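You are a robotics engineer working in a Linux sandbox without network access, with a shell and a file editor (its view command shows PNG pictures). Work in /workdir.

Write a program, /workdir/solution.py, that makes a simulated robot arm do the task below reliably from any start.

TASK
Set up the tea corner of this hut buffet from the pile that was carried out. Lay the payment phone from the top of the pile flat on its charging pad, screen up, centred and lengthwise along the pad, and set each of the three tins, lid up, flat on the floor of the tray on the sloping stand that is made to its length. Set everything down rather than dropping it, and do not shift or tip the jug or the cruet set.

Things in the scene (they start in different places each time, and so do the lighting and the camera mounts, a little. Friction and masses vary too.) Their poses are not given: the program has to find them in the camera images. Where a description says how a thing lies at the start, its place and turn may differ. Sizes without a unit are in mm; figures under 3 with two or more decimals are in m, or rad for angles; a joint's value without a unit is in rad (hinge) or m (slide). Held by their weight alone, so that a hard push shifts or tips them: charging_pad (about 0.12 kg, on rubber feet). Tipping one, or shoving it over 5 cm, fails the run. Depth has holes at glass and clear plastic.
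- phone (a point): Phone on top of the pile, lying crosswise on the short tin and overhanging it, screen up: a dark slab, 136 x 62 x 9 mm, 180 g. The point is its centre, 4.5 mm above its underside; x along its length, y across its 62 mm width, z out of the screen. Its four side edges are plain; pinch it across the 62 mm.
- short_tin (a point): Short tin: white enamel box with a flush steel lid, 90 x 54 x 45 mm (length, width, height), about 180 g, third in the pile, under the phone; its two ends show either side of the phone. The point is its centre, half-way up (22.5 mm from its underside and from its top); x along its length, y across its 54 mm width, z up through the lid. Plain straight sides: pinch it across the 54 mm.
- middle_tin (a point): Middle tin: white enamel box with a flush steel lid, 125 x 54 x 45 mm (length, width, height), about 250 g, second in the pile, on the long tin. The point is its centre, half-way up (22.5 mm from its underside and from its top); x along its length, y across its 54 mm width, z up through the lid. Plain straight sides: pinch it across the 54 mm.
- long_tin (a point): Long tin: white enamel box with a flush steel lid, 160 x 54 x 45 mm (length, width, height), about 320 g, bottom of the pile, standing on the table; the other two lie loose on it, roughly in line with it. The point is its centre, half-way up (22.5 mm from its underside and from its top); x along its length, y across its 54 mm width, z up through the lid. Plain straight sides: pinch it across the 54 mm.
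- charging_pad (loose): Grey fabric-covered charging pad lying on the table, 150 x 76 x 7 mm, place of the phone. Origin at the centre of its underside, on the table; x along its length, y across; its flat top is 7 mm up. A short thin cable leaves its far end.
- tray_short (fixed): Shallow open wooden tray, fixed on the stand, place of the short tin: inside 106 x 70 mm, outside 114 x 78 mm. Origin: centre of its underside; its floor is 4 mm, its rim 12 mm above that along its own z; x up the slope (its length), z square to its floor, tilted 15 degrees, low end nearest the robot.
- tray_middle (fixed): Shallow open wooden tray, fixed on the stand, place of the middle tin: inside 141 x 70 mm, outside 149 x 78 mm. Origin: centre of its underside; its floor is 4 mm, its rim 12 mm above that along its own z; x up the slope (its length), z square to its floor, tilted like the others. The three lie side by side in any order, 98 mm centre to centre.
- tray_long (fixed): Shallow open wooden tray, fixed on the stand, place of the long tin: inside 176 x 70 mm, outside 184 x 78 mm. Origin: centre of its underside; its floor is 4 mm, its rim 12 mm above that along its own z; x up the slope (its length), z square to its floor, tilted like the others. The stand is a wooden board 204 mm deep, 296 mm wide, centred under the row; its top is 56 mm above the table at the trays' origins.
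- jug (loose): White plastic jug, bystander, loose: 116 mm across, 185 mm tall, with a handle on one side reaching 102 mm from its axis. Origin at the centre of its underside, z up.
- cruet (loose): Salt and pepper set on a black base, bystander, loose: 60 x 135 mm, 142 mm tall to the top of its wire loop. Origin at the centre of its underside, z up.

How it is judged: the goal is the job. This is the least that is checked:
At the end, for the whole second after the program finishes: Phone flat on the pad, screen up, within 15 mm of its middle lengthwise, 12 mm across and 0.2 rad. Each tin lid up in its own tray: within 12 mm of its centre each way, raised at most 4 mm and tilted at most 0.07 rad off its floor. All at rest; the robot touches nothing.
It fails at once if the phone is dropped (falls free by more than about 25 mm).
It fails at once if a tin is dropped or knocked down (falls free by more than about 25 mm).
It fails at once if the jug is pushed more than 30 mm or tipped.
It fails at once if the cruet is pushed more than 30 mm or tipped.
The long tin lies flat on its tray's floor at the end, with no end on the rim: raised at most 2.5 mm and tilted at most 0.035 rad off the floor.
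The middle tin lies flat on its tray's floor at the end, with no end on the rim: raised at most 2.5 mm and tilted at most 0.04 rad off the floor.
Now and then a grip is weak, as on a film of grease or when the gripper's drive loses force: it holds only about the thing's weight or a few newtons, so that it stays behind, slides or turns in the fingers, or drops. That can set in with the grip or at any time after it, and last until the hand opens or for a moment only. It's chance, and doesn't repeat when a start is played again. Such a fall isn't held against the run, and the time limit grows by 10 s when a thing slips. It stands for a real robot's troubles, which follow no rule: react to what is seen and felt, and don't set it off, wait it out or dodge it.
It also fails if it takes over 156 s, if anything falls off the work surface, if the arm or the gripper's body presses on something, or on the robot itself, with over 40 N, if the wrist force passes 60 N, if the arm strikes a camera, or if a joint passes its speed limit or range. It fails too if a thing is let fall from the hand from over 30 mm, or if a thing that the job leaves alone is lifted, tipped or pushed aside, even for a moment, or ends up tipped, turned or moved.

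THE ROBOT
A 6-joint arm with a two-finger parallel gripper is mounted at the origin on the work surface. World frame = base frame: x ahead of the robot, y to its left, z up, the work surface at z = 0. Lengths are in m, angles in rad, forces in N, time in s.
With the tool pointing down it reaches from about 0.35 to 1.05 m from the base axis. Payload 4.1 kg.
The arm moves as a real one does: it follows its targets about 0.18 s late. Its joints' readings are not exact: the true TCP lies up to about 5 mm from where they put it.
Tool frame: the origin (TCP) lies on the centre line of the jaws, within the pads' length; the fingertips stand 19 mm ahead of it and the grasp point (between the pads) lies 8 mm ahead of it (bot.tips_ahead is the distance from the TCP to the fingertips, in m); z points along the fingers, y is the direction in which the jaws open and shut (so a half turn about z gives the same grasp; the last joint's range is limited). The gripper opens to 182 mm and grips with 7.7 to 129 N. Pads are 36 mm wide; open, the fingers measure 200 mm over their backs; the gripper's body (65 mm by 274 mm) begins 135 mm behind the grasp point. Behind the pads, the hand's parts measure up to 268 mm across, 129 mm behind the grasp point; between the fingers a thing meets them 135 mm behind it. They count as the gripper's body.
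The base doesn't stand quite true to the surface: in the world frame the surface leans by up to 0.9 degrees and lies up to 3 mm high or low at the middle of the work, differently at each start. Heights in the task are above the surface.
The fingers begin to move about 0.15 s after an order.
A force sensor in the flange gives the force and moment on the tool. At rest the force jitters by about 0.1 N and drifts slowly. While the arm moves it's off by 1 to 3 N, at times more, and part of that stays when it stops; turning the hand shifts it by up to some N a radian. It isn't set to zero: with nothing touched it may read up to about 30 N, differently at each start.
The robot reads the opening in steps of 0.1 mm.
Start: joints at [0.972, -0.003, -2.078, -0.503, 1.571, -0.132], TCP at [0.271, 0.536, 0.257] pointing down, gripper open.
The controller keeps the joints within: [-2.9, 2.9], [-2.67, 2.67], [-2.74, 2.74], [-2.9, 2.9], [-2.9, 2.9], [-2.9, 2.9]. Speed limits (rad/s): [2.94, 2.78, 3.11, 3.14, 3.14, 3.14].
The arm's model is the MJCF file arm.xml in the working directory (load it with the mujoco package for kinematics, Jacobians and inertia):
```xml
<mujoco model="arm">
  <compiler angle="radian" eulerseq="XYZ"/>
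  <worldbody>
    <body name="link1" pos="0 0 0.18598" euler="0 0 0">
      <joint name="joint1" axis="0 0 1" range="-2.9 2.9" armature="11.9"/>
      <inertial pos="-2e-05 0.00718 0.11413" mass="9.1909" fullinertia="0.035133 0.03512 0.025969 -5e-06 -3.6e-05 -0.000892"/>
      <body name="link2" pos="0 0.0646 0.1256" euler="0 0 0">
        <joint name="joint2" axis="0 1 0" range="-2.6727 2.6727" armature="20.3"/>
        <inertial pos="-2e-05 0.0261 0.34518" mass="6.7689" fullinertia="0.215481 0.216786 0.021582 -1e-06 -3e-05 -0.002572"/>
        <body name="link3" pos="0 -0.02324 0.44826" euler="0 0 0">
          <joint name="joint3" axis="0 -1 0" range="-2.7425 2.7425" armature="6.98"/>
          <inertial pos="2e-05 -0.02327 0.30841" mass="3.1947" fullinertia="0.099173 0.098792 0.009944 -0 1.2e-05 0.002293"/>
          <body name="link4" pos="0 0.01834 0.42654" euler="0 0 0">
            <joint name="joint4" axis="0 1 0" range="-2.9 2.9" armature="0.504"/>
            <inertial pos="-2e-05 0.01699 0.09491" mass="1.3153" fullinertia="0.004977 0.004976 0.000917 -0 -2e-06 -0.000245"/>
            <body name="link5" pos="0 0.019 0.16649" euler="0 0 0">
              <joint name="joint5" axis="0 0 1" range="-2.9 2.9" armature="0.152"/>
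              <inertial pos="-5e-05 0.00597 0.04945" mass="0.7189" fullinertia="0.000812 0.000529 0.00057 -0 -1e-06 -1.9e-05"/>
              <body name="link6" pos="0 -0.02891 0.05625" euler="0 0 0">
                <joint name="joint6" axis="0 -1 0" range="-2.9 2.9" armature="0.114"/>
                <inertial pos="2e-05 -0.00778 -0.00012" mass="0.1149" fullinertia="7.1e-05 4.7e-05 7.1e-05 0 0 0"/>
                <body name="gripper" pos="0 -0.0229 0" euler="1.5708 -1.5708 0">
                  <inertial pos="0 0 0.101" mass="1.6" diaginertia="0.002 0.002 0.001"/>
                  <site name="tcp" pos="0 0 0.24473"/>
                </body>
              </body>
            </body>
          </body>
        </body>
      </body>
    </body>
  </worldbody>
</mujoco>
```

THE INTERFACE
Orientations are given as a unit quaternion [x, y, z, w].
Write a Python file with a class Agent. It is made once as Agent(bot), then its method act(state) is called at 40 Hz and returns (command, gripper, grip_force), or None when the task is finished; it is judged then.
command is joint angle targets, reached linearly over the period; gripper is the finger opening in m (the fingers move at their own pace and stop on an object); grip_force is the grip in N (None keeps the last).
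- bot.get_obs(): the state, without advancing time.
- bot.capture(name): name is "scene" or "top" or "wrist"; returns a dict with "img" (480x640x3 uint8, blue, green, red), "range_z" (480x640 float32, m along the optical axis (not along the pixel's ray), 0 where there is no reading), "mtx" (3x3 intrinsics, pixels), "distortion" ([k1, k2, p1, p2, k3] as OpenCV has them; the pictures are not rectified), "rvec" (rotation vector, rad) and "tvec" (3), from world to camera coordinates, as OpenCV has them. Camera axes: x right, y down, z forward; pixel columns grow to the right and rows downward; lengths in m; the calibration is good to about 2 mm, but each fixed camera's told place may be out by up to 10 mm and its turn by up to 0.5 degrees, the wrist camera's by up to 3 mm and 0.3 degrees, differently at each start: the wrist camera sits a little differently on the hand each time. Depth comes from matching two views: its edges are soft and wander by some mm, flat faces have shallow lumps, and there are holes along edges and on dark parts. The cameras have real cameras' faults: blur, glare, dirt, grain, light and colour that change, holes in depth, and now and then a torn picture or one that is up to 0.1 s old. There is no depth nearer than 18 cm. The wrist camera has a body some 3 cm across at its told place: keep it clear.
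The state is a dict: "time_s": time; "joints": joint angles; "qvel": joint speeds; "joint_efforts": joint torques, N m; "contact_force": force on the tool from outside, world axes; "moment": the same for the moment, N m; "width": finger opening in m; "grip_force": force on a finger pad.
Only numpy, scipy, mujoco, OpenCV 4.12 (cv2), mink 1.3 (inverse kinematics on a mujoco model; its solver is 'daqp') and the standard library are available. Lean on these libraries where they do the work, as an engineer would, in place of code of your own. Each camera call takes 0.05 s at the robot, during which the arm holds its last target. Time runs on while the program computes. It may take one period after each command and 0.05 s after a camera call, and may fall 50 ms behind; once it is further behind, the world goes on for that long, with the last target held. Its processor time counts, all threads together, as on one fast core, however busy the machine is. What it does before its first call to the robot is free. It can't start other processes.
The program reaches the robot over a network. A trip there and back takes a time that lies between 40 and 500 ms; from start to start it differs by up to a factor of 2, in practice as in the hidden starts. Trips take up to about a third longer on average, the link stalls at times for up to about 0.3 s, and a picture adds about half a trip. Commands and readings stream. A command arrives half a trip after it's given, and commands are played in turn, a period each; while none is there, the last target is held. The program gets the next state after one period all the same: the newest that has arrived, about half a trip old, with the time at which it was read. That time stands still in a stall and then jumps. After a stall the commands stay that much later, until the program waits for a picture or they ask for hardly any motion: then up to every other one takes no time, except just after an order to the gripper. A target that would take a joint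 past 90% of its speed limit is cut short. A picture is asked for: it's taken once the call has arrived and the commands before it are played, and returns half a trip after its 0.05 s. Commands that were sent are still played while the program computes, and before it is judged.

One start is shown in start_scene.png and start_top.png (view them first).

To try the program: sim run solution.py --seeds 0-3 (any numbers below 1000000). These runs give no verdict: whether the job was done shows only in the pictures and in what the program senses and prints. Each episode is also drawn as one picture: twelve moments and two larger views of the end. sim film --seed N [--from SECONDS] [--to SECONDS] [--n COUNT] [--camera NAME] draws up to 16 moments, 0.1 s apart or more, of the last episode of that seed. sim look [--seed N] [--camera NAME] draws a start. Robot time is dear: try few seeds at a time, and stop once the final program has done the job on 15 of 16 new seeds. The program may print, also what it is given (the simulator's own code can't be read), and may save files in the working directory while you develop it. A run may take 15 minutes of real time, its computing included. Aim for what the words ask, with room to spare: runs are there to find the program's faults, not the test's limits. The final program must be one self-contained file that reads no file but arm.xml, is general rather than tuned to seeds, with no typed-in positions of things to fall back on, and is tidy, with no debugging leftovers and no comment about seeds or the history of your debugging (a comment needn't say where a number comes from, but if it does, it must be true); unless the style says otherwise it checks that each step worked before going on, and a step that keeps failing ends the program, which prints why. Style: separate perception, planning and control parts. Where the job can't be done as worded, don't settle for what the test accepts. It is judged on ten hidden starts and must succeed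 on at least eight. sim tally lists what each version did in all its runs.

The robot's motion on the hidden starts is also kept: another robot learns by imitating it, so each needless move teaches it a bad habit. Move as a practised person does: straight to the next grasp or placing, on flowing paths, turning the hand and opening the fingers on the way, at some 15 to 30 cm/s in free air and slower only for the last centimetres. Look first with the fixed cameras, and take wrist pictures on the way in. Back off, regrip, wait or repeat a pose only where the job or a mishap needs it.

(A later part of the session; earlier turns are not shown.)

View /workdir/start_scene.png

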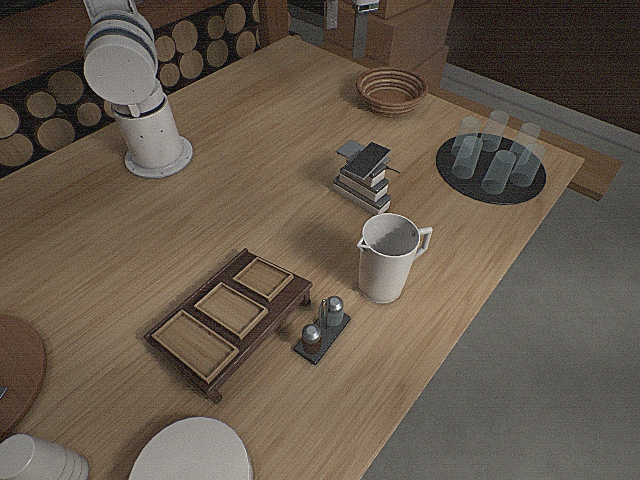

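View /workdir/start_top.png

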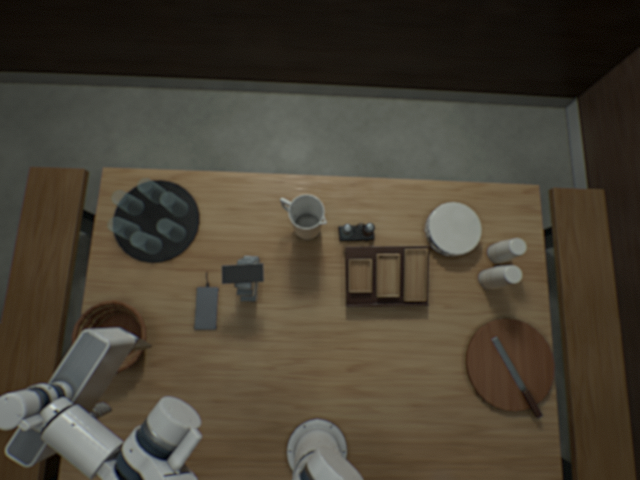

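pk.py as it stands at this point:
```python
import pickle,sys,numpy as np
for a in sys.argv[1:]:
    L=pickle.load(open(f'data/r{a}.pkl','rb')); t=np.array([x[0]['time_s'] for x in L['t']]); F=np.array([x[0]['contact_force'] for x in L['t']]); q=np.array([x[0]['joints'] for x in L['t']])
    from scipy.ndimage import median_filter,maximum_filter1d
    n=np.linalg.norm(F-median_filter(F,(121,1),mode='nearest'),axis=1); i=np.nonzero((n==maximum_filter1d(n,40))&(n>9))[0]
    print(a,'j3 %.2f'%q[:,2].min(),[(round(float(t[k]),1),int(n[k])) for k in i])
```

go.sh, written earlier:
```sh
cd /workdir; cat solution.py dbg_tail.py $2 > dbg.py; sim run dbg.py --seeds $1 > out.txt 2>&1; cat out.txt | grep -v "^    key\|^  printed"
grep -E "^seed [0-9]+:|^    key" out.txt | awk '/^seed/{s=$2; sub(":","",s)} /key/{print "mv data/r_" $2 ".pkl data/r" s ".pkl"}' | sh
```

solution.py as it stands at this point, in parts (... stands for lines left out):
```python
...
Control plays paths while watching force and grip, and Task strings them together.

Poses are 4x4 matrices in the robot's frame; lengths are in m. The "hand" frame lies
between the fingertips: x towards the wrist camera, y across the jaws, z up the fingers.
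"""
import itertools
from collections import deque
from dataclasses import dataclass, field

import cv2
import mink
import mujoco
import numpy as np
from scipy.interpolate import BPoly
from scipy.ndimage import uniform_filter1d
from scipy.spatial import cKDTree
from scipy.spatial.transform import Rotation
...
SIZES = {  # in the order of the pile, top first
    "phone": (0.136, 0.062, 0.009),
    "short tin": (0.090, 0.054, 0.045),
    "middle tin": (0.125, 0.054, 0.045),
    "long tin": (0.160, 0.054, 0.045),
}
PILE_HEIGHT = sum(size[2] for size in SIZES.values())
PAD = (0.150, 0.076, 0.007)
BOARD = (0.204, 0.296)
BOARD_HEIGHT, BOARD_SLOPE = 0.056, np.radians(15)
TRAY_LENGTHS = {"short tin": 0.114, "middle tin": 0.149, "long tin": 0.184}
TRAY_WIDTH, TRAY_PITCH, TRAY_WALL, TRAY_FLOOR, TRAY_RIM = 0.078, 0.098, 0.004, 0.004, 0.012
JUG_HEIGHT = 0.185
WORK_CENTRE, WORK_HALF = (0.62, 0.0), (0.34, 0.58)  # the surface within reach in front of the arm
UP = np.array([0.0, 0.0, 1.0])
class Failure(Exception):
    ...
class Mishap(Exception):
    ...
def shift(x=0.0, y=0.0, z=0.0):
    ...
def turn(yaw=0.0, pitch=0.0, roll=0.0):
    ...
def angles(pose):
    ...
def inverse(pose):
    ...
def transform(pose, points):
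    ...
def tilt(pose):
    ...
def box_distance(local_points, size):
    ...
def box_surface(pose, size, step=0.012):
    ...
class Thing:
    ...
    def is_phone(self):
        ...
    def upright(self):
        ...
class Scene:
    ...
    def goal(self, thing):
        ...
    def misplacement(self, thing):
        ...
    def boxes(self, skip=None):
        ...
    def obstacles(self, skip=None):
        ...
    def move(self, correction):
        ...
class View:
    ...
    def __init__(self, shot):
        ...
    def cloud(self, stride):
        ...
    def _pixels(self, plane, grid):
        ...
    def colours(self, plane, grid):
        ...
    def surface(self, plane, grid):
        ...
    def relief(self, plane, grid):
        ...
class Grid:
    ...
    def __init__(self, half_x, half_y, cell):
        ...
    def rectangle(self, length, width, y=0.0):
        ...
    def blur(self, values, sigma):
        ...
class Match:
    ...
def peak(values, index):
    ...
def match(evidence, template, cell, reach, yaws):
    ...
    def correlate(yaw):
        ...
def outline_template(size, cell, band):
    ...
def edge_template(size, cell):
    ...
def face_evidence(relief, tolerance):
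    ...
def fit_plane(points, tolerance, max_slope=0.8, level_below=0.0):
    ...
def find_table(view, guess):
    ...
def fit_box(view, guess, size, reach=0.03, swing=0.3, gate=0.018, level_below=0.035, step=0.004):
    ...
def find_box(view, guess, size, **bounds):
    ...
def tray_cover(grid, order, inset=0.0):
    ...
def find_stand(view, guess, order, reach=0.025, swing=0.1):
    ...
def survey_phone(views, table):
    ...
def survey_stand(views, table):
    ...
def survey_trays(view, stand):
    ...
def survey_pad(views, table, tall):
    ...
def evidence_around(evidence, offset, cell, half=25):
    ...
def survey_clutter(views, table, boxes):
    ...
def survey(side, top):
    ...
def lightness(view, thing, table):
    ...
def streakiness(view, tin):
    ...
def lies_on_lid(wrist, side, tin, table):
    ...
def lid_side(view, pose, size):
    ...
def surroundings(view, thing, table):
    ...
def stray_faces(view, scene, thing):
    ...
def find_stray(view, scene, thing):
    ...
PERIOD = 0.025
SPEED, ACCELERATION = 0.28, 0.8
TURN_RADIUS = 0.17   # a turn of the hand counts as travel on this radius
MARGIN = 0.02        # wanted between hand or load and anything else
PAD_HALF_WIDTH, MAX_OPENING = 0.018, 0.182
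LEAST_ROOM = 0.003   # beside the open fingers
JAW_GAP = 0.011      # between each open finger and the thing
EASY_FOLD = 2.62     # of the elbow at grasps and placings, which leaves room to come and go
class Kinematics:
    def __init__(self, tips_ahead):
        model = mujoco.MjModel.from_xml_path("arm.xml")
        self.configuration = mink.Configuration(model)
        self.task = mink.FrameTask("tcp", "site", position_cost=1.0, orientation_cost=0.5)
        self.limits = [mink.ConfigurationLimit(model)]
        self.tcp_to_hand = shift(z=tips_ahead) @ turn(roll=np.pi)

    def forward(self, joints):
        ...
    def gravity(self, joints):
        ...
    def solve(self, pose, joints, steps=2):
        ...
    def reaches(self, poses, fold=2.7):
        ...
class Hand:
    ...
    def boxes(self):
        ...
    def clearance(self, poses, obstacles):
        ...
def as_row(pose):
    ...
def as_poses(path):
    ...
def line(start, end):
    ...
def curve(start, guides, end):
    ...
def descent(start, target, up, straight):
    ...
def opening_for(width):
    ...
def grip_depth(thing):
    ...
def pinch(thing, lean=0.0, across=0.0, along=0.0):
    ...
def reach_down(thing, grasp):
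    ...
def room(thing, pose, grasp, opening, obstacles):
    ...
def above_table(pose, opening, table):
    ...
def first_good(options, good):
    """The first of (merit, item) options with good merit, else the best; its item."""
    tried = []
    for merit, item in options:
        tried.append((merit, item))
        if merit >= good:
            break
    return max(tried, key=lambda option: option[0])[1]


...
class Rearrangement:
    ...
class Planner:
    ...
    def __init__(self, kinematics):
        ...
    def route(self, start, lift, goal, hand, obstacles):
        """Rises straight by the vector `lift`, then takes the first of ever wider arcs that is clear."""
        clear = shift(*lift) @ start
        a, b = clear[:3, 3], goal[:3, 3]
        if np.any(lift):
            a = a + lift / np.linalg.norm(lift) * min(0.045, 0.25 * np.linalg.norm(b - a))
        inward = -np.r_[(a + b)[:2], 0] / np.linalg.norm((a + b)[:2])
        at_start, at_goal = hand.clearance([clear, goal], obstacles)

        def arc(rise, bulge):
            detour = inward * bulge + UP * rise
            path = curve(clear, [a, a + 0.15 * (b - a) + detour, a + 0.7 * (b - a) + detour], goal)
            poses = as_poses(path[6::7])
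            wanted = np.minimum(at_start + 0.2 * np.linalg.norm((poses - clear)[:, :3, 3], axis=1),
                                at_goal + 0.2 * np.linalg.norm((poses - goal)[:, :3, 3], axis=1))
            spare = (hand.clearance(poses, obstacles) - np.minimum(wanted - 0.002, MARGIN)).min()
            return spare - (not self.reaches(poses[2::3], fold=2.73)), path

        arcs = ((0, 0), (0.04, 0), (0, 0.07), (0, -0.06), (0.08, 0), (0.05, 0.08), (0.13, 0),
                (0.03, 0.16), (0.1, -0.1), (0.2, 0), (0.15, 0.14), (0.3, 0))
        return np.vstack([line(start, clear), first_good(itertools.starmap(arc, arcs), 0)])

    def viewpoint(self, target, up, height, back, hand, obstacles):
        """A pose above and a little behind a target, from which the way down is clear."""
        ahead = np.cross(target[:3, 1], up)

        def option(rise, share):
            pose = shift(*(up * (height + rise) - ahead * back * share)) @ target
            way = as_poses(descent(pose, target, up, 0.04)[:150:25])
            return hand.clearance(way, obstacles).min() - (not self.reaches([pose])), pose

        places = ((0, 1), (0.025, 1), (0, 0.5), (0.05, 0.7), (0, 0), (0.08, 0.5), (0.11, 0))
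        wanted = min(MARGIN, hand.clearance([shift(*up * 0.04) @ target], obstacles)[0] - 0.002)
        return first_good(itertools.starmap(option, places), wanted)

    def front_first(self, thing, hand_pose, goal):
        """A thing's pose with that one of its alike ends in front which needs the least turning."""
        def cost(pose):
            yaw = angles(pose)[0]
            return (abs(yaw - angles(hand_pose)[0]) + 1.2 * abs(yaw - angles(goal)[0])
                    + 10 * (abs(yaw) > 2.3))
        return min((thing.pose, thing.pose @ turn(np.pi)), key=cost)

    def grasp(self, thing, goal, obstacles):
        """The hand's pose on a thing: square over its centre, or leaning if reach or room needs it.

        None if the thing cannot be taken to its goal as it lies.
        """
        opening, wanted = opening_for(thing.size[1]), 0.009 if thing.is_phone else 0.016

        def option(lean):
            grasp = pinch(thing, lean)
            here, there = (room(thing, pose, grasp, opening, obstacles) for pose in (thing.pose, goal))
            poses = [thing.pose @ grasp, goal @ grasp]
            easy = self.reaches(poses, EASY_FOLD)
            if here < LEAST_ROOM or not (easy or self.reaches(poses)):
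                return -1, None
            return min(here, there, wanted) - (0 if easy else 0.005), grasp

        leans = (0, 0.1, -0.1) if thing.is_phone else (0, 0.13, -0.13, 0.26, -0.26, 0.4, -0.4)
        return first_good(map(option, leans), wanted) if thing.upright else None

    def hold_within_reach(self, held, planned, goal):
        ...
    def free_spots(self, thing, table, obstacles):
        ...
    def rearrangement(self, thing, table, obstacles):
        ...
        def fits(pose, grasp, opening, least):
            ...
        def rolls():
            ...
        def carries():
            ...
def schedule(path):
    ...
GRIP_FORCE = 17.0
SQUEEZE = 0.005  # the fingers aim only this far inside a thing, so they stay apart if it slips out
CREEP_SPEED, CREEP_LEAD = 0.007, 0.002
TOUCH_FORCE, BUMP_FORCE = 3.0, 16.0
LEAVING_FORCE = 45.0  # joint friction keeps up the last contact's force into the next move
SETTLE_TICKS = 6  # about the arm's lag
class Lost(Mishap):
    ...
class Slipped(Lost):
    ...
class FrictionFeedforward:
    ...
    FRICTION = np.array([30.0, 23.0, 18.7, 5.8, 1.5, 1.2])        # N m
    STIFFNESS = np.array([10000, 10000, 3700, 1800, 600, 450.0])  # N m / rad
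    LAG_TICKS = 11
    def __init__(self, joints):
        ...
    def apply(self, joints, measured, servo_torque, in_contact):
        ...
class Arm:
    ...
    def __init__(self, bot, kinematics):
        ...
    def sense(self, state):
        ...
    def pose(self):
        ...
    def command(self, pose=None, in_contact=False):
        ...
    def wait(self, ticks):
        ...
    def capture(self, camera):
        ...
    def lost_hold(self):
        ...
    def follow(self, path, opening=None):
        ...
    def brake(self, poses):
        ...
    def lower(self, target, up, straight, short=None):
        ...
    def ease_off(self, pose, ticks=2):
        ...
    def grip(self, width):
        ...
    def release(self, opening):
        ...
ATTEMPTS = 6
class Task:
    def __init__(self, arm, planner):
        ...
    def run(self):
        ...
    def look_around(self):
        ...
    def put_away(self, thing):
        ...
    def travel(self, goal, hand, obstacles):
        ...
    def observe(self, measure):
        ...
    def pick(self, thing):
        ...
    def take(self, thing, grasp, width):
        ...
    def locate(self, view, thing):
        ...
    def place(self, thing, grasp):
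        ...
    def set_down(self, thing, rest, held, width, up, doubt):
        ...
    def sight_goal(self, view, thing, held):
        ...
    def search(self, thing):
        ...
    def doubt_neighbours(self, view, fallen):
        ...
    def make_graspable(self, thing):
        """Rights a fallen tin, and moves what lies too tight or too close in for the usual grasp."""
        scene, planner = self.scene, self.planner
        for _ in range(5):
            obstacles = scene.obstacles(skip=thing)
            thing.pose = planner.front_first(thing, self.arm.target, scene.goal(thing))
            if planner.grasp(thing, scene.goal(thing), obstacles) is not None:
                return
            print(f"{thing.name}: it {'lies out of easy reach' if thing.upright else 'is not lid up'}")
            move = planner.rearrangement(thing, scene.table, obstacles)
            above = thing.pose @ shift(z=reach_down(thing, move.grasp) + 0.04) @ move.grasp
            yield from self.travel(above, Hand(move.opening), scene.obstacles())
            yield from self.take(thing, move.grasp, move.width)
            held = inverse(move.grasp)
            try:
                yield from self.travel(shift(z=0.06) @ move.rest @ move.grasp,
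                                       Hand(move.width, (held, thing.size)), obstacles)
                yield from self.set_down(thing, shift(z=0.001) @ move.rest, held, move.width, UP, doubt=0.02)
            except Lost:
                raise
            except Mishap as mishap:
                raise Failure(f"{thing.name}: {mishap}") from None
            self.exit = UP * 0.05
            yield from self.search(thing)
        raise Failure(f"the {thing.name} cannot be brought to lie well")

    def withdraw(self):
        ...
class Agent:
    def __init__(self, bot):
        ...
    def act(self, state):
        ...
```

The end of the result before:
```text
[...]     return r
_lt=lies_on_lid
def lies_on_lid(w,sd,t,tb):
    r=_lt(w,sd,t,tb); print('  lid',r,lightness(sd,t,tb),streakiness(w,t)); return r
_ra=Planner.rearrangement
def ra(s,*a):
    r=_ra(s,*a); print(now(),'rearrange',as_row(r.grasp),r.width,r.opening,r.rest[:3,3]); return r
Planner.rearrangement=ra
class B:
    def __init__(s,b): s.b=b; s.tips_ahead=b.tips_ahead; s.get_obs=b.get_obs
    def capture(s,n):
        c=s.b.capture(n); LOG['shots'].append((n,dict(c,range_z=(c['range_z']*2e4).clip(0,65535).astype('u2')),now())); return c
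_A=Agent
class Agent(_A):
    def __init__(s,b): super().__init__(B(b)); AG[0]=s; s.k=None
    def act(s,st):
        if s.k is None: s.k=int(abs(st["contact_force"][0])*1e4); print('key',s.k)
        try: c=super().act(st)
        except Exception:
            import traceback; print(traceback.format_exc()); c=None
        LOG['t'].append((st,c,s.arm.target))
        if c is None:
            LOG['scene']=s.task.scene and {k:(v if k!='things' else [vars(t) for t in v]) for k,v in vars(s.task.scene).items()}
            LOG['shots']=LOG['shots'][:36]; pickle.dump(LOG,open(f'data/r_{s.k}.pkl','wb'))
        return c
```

```bash
cd /workdir && cat out.txt | grep -v "^  printed" | tail -40; cat > g23.py <<'E'
import pickle,numpy as np
from solution import *
np.set_printoptions(precision=4,suppress=True,linewidth=200)
L=pickle.load(open('data/r23.pkl','rb'))
for f in L['fits']:
    print(f[0],L['shots'][f[0]][2] if f[0]<36 else None,f[1],f[3][0],f[6],None if f[5] is None else as_row(f[5]))
s=L['scene']; 
print(s['order'],as_row(s['stand']))
E
python g23.py; ls pics | tail -8
```

```text
    24.43 lean middle tin 0.13
    24.43 lean middle tin 0.13
    27.15 find_box locate 0.125 [-4.3    5.5   -0.    -0.079  0.     0.   ] (0.83, 1.0)
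    27.15 lean middle tin 0.13
    28.32 touch None
    31.77 find_stand sight_goal middle tin [-1.2    0.2    0.3    0.001  0.     0.   ] (0.24, 0.93)
    31.77 find_box sight_goal 0.125 [-0.4  1.5  3.5 -0.   0.  -0. ] (0.47, 0.97)
    33.49 touch -0.2
    33.87 find_box <lambda> 0.125 [-2.4   -0.7   -0.2   -0.002  0.01   0.007] (0.5, 0.97)
    33.87 lean long tin 0.13
    33.87 lean long tin 0.13
    37.02 find_box locate 0.16 [ 4.5   -1.6    0.3   -0.047  0.     0.   ] (0.87, 0.99)
    long tin: there is no room for the hand
    long tin: it lies out of easy reach
    37.02 rearrange [ 0.      0.     -0.0045  0.      0.      0.    ] 0.054 0.076 [0.5487 0.1115 0.0257]
    39.35 touch None
    44.39 touch -4.0
    46.94 stray 14 ((0.16, 0.054, 0.045), array([ 0.548 ,  0.1121,  0.0246,  0.2012,  0.0024, -0.0067]), array([0., 0., 1.]), array([-1.  ,  0.11], dtype=float32))
      lid False 0.9134078 6.021645
    46.94 lean long tin 0.26
    46.94 lean long tin 0.26
    48.56 find_box locate 0.16 [ 2.5    0.3    1.4   -0.006  0.     0.   ] (0.88, 0.99)
    48.56 lean long tin 0.26
    49.72 touch None
    long tin: it slipped from the fingers
    51.19 lean long tin 0.26
    51.19 lean long tin 0.26
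    52.58 find_box locate 0.16 [ 3.     0.7    0.    -0.007  0.    -0.   ] (0.87, 1.0)
    52.58 lean long tin 0.26
    53.73 touch None
    56.27 find_stand sight_goal middle tin [ 1.2   -0.5   -0.     0.002  0.     0.   ] (0.34, 0.89)
    56.27 find_box sight_goal 0.16 [2.9 0.9 4.8 0.  0.  0. ] (0.46, 0.99)
    57.7 touch 2.0
    58.08 find_box <lambda> 0.16 [-1.6    0.     1.4   -0.008  0.01   0.005] (0.49, 0.97)
    Done: the phone is on its pad and the tins are in their trays.
seed 20 drawn, picture: /workdir/pics/film_47_20.png
seed 21 drawn, picture: /workdir/pics/film_47_21.png
seed 22 drawn, picture: /workdir/pics/film_47_22.png
seed 23 drawn, picture: /workdir/pics/film_47_23.png
4 run
2 3.3 find_box 0.136 locate [0.6594 0.1215 0.1427 0.5726 0.     0.    ]
2 3.3 find_box 0.136 locate [ 0.6593  0.1216  0.1427  0.5723  0.0025 -0.0138]
3 8.99 find_box 0.15 sight_goal [ 0.4723  0.3308  0.0047 -0.2783 -0.0087 -0.011 ]
3 8.99 find_box 0.136 sight_goal [ 0.4301  0.3491  0.1001 -0.2811 -0.0071 -0.0098]
4 11.33 find_box 0.136 <lambda> [ 0.4732  0.3326  0.0138 -0.2819 -0.0018 -0.0154]
5 13.72 find_box 0.09 locate [ 0.6608  0.1108  0.1163 -1.0021 -0.0138 -0.0025]
6 18.04 find_box 0.09 locate [ 0.6633  0.11    0.1163 -1.0049 -0.0138 -0.0024]
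7 22.34 find_stand middle tin sight_goal [ 0.463  -0.1585  0.0599 -0.1499 -0.269  -0.0156]
7 22.34 find_box 0.09 sight_goal [ 0.4252 -0.1502  0.1503 -0.1609 -0.2711 -0.0113]
8 24.29 find_box 0.09 <lambda> [ 0.4541 -0.1572  0.0859 -0.158  -0.2556 -0.0092]
9 27.02 find_box 0.125 locate [ 0.6634  0.1168  0.0712 -1.0809 -0.0139 -0.0014]
10 31.64 find_stand middle tin sight_goal [ 0.4618 -0.1581  0.0599 -0.1489 -0.269  -0.0159]
10 31.64 find_box 0.125 sight_goal [ 0.4045 -0.2455  0.148  -0.1487 -0.2691 -0.0163]
11 33.74 find_box 0.125 <lambda> [ 0.4377 -0.2538  0.0861 -0.1508 -0.259  -0.008 ]
12 36.9 find_box 0.16 locate [ 0.6643  0.1115  0.0265 -1.1276 -0.014  -0.0007]
14 46.83 find_box 0.16  [ 0.548   0.1121  0.0246  0.2012  0.0024 -0.0067]
15 48.44 find_box 0.16 locate [ 0.5504  0.1129  0.026   0.1949  0.0023 -0.0067]
16 52.44 find_box 0.16 locate [ 0.5532  0.1141  0.026   0.1881  0.0023 -0.0067]
17 56.15 find_stand middle tin sight_goal [ 0.4629 -0.1588  0.0602 -0.1467 -0.269  -0.0165]
17 56.15 find_box 0.16 sight_goal [ 0.4354 -0.0529  0.1466 -0.1487 -0.2683 -0.0165]
18 57.96 find_box 0.16 <lambda> [ 0.4688 -0.0601  0.0851 -0.1551 -0.2594 -0.0094]
('middle tin', 'short tin', 'long tin') [ 0.4629 -0.1588  0.0602 -0.1467 -0.269  -0.0165]
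look_4.png
look_5.png
look_6.png
look_7.png
look_8.png
look_9.png
part_0_13.png
part_1_9.png
```

```bash
cd /workdir && cat >> g23.py <<'E'
k=Kinematics(0.019); P=Planner(k)
sc=Scene(**{a:(b if a!='things' else [Thing(**t) for t in b]) for a,b in s.items()})
t=sc.things[3]; 
sc.stand=[f for f in L['fits'] if f[0]==10][0][5]
for pose in ([f for f in L['fits'] if f[0]==12][0][5],[f for f in L['fits'] if f[0]==12][0][2]):
  t.pose=pose
  ob=sc.obstacles(skip=t); goal=sc.goal(t)
  for lean in (0,.13,-.13,.26,-.26,.4,-.4):
    g=pinch(t,lean)
    def j(p):
        az,yaw=np.arctan2(p[1,3],p[0,3]),angles(p)[0]
        q=k.solve(p,np.array([az,0,-2.1,-.5,1.57,az-yaw]),steps=5); return q, k.configuration.data.body("link4").xpos[2]
    print(lean,[round(room(t,p,g,opening_for(.054),ob),4) for p in (t.pose,goal)],j(t.pose@g),j(goal@g))
c=sc.clutter; d=np.linalg.norm(c[:,:2]-t.pose[:2,3],axis=1); print(c[d<0.2][np.argsort(d[d<.2])][:30])
E
python g23.py | tail -48
```

View /workdir/pics/film_47_23.png

```text
17 56.15 find_stand middle tin sight_goal [ 0.4629 -0.1588  0.0602 -0.1467 -0.269  -0.0165]
17 56.15 find_box 0.16 sight_goal [ 0.4354 -0.0529  0.1466 -0.1487 -0.2683 -0.0165]
18 57.96 find_box 0.16 <lambda> [ 0.4688 -0.0601  0.0851 -0.1551 -0.2594 -0.0094]
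('middle tin', 'short tin', 'long tin') [ 0.4629 -0.1588  0.0602 -0.1467 -0.269  -0.0165]
0 [np.float64(0.0164), np.float64(0.0216)] (array([ 0.0554,  0.5205, -2.0726, -1.0269,  1.5576,  1.1829]), np.float64(0.3365231323471873)) (array([-0.3087,  0.2368, -2.7425, -1.6722,  1.5964, -0.1542]), np.float64(0.3263916265950131))
0.13 [np.float64(-0.0021), np.float64(0.0216)] (array([-0.0001,  0.5108, -2.0371, -0.9265,  1.6752,  1.1248]), np.float64(0.3490611782865374)) (array([-0.2967,  0.092 , -2.6608, -1.3218,  1.5756, -0.1444]), np.float64(0.36323665313147374))
-0.13 [np.float64(0.0362), np.float64(0.0216)] (array([ 0.1131,  0.5305, -2.0992, -1.1052,  1.4344,  1.2375]), np.float64(0.3263469366750227)) (None, np.float64(0.28923689558991345))
0.26 [np.float64(-0.0233), np.float64(0.0216)] (array([-0.0524,  0.5122, -1.993 , -0.8149,  1.7863,  1.0623]), np.float64(0.3592603616564732)) (array([-0.2841,  0.0373, -2.549 , -1.0265,  1.5568, -0.1312]), np.float64(0.3970731486099799))
-0.26 [np.float64(0.04), np.float64(0.0216)] (array([ 0.1717,  0.5506, -2.118 , -1.1724,  1.3069,  1.2893]), np.float64(0.31385205284276263)) (None, np.float64(0.22778793330031416))
0.4 [np.float64(-0.0317), np.float64(0.0216)] (array([-0.1042,  0.5259, -1.9356, -0.6817,  1.8977,  0.989 ]), np.float64(0.36759438698564306)) (array([-0.273 ,  0.0431, -2.419 , -0.7631,  1.5401, -0.1169]), np.float64(0.4276090066548365))
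-0.4 [np.float64(0.04), np.float64(0.0216)] (array([ 0.234 ,  0.583 , -2.1299, -1.2324,  1.1662,  1.3429]), np.float64(0.2978491018870521)) (None, np.float64(0.19193385489818682))
0 [np.float64(0.0271), np.float64(0.0216)] (array([ 0.0625,  0.5213, -2.0723, -1.0273,  1.5575,  1.1434]), np.float64(0.33622457373100645)) (array([-0.3087,  0.2368, -2.7425, -1.6722,  1.5964, -0.1542]), np.float64(0.3263916265950131))
0.13 [np.float64(0.0064), np.float64(0.0216)] (array([ 0.008 ,  0.5118, -2.0323, -0.9181,  1.6729,  1.0862]), np.float64(0.3497606624630832)) (array([-0.2967,  0.092 , -2.6608, -1.3218,  1.5756, -0.1444]), np.float64(0.36323665313147374))
-0.13 [np.float64(0.04), np.float64(0.0216)] (array([ 0.1194,  0.5319, -2.103 , -1.1153,  1.4362,  1.1967]), np.float64(0.32494411583891286)) (None, np.float64(0.28923689558991345))
0.26 [np.float64(-0.0146), np.float64(0.0216)] (array([-0.043 ,  0.514 , -1.9835, -0.7986,  1.7815,  1.0245]), np.float64(0.36083591694241846)) (array([-0.2841,  0.0373, -2.549 , -1.0265,  1.5568, -0.1312]), np.float64(0.3970731486099799))
-0.26 [np.float64(0.04), np.float64(0.0216)] (array([ 0.1773,  0.5534, -2.1256, -1.193 ,  1.31  ,  1.2469]), np.float64(0.31123925395640567)) (None, np.float64(0.22778793330031416))
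0.4 [np.float64(-0.0287), np.float64(0.0216)] (array([-0.0934,  0.5293, -1.9207, -0.6579,  1.8898,  0.9521]), np.float64(0.36994323222102177)) (array([-0.273 ,  0.0431, -2.419 , -0.7631,  1.5401, -0.1169]), np.float64(0.4276090066548365))
-0.4 [np.float64(0.04), np.float64(0.0216)] (array([ 0.2393,  0.5881, -2.1409, -1.2653,  1.1702,  1.2982]), np.float64(0.2937946056092888)) (None, np.float64(0.19193385489818682))
[[0.7595 0.086  0.1885]
 [0.7654 0.092  0.1876]
 [0.7619 0.0741 0.1938]
 [0.7624 0.0744 0.188 ]
 [0.7687 0.0943 0.1879]
 [0.7675 0.0892 0.1853]
 [0.7677 0.0829 0.1787]
 [0.7643 0.0736 0.1781]
 [0.7741 0.1089 0.1857]
 [0.7605 0.0625 0.1906]
 [0.7733 0.093  0.1621]
 [0.774  0.0957 0.1784]
 [0.7625 0.0626 0.1742]
 [0.764  0.0623 0.1633]
 [0.7761 0.0957 0.1302]
 [0.7769 0.0951 0.0913]
 [0.7776 0.0962 0.1177]
 [0.7779 0.0979 0.1425]
 [0.7628 0.0548 0.175 ]
 [0.7797 0.1022 0.177 ]
 [0.7791 0.0968 0.105 ]
 [0.7798 0.0999 0.1546]
 [0.7799 0.0993 0.1233]
 [0.7803 0.098  0.0911]
 [0.7808 0.0992 0.1175]
 [0.7811 0.1009 0.1421]
 [0.7822 0.1103 0.1899]
 [0.7815 0.102  0.1663]
 [0.7613 0.0482 0.1855]
 [0.7821 0.1024 0.1287]]
```

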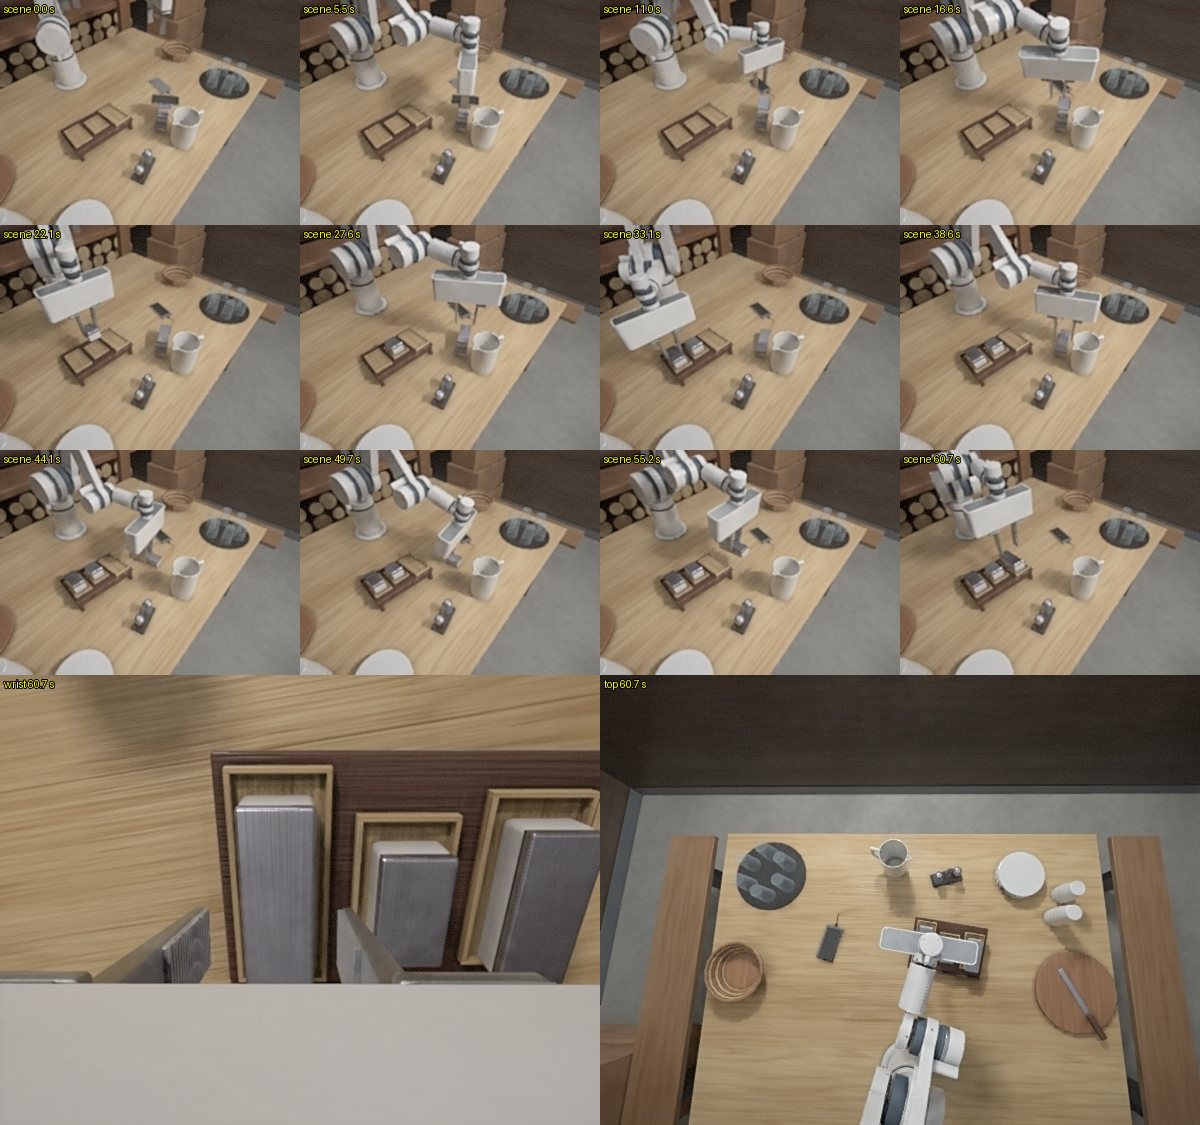

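```bash
cd /workdir && python - <<'E'
s=open('solution.py').read()
def r(a,b,n=1):
    global s
    assert s.count(a)==n,(a,s.count(a)); s=s.replace(a,b)
r("from dataclasses import dataclass, field","from dataclasses import dataclass, field, replace")
r('''    """The first of (merit, item) options with good merit, else the best; its item."""''','''    """The first of (merit, item) options with good merit, else the best."""''')
r("    return max(tried, key=lambda option: option[0])[1]\n","    return max(tried, key=lambda option: option[0])\n")
r("first_good(itertools.starmap(arc, arcs), 0)])","first_good(itertools.starmap(arc, arcs), 0)[1]])")
r("first_good(itertools.starmap(option, places), wanted)","first_good(itertools.starmap(option, places), wanted)[1]")
a=s.index("    def front_first(self"); b=s.index("        opening, wanted = opening_for(thing.size[1]), 0.009")
s=s[:a]+'''    def front_first(self, thing, hand_pose, goal, obstacles):
        """A thing's pose with one of its alike ends in front: for the least turning, unless that is cramped."""
        def turning(pose):
            yaw = angles(pose)[0]
            return (abs(yaw - angles(hand_pose)[0]) + 1.2 * abs(yaw - angles(goal)[0])
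                    + 10 * (abs(yaw) > 2.3))

        def option(pose, handicap):
            return self.rated_grasp(replace(thing, pose=pose), goal, obstacles)[0] - handicap, pose

        poses = sorted((thing.pose, thing.pose @ turn(np.pi)), key=turning)
        return first_good(map(option, poses, (0, 0.004)), 0.008)[1]

    def grasp(self, thing, goal, obstacles):
        """The hand's pose on a thing; None if the thing cannot be taken to its goal as it lies."""
        return self.rated_grasp(thing, goal, obstacles)[1]

    def rated_grasp(self, thing, goal, obstacles):
        """Room and pose of the hand on a thing: square over its centre, or leaning for reach or room."""
'''+s[b:]
r("if thing.upright else None\n","if thing.upright else (-1, None)\n")
r("planner.front_first(thing, self.arm.target, scene.goal(thing))","planner.front_first(thing, self.arm.target, scene.goal(thing), obstacles)")
r('''from_xml_path("arm.xml")
''','''from_xml_path("arm.xml")
        model.jnt_range[:] -= 0.02 * np.sign(model.jnt_range)  # leaves room for overshoot
''')
r("fold=2.73","fold=2.715")
open('solution.py','w').write(s)
E
cat >> g23.py <<'E'
import time; t0=time.process_time(); p=P.front_first(t,shift(.43,-.25,.1)@turn(-.15),goal,ob); print(as_row(p),time.process_time()-t0); t.pose=p; print(P.rated_grasp(t,goal,ob))
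E
python g23.py | tail -6; rm -f VERB; awk 'length>112' solution.py; python -m pyflakes solution.py 2>&1 | head; bash go.sh 23,20; python pk.py 23 20
```

```text
 [0.7821 0.1024 0.1287]]
[0.6636 0.1162 0.0262 2.0607 0.0139 0.0014] 0.022740497000000026
(0.016, array([[ 0.9664,  0.    ,  0.2571,  0.    ],
       [ 0.    ,  1.    ,  0.    ,  0.    ],
       [-0.2571,  0.    ,  0.9664,  0.0001],
       [ 0.    ,  0.    ,  0.    ,  1.    ]]))
seed 23: ran (42.43 s, 0.17 s of it while the program computed)
  peaks (forces smoothed over 0.04 s; joint_speed as a share of its limit): {'wrist_N': 21.6, 'joint_speed': 0.38}
    Done: the phone is on its pad and the tins are in their trays.
seed 20: ran (41.53 s, 0.17 s of it while the program computed)
  peaks (forces smoothed over 0.04 s; joint_speed as a share of its limit): {'wrist_N': 31.02, 'joint_speed': 0.44}
    Done: the phone is on its pad and the tins are in their trays.
seed 20 drawn, picture: /workdir/pics/film_49_20.png
seed 23 drawn, picture: /workdir/pics/film_49_23.png
2 run
23 j3 -2.60 [(6.5, 12), (11.1, 22), (19.9, 22), (29.5, 20), (39.4, 20)]
20 j3 -2.70 [(5.2, 21), (9.3, 29), (19.1, 23), (29.0, 34), (34.1, 11), (38.7, 21)]
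```

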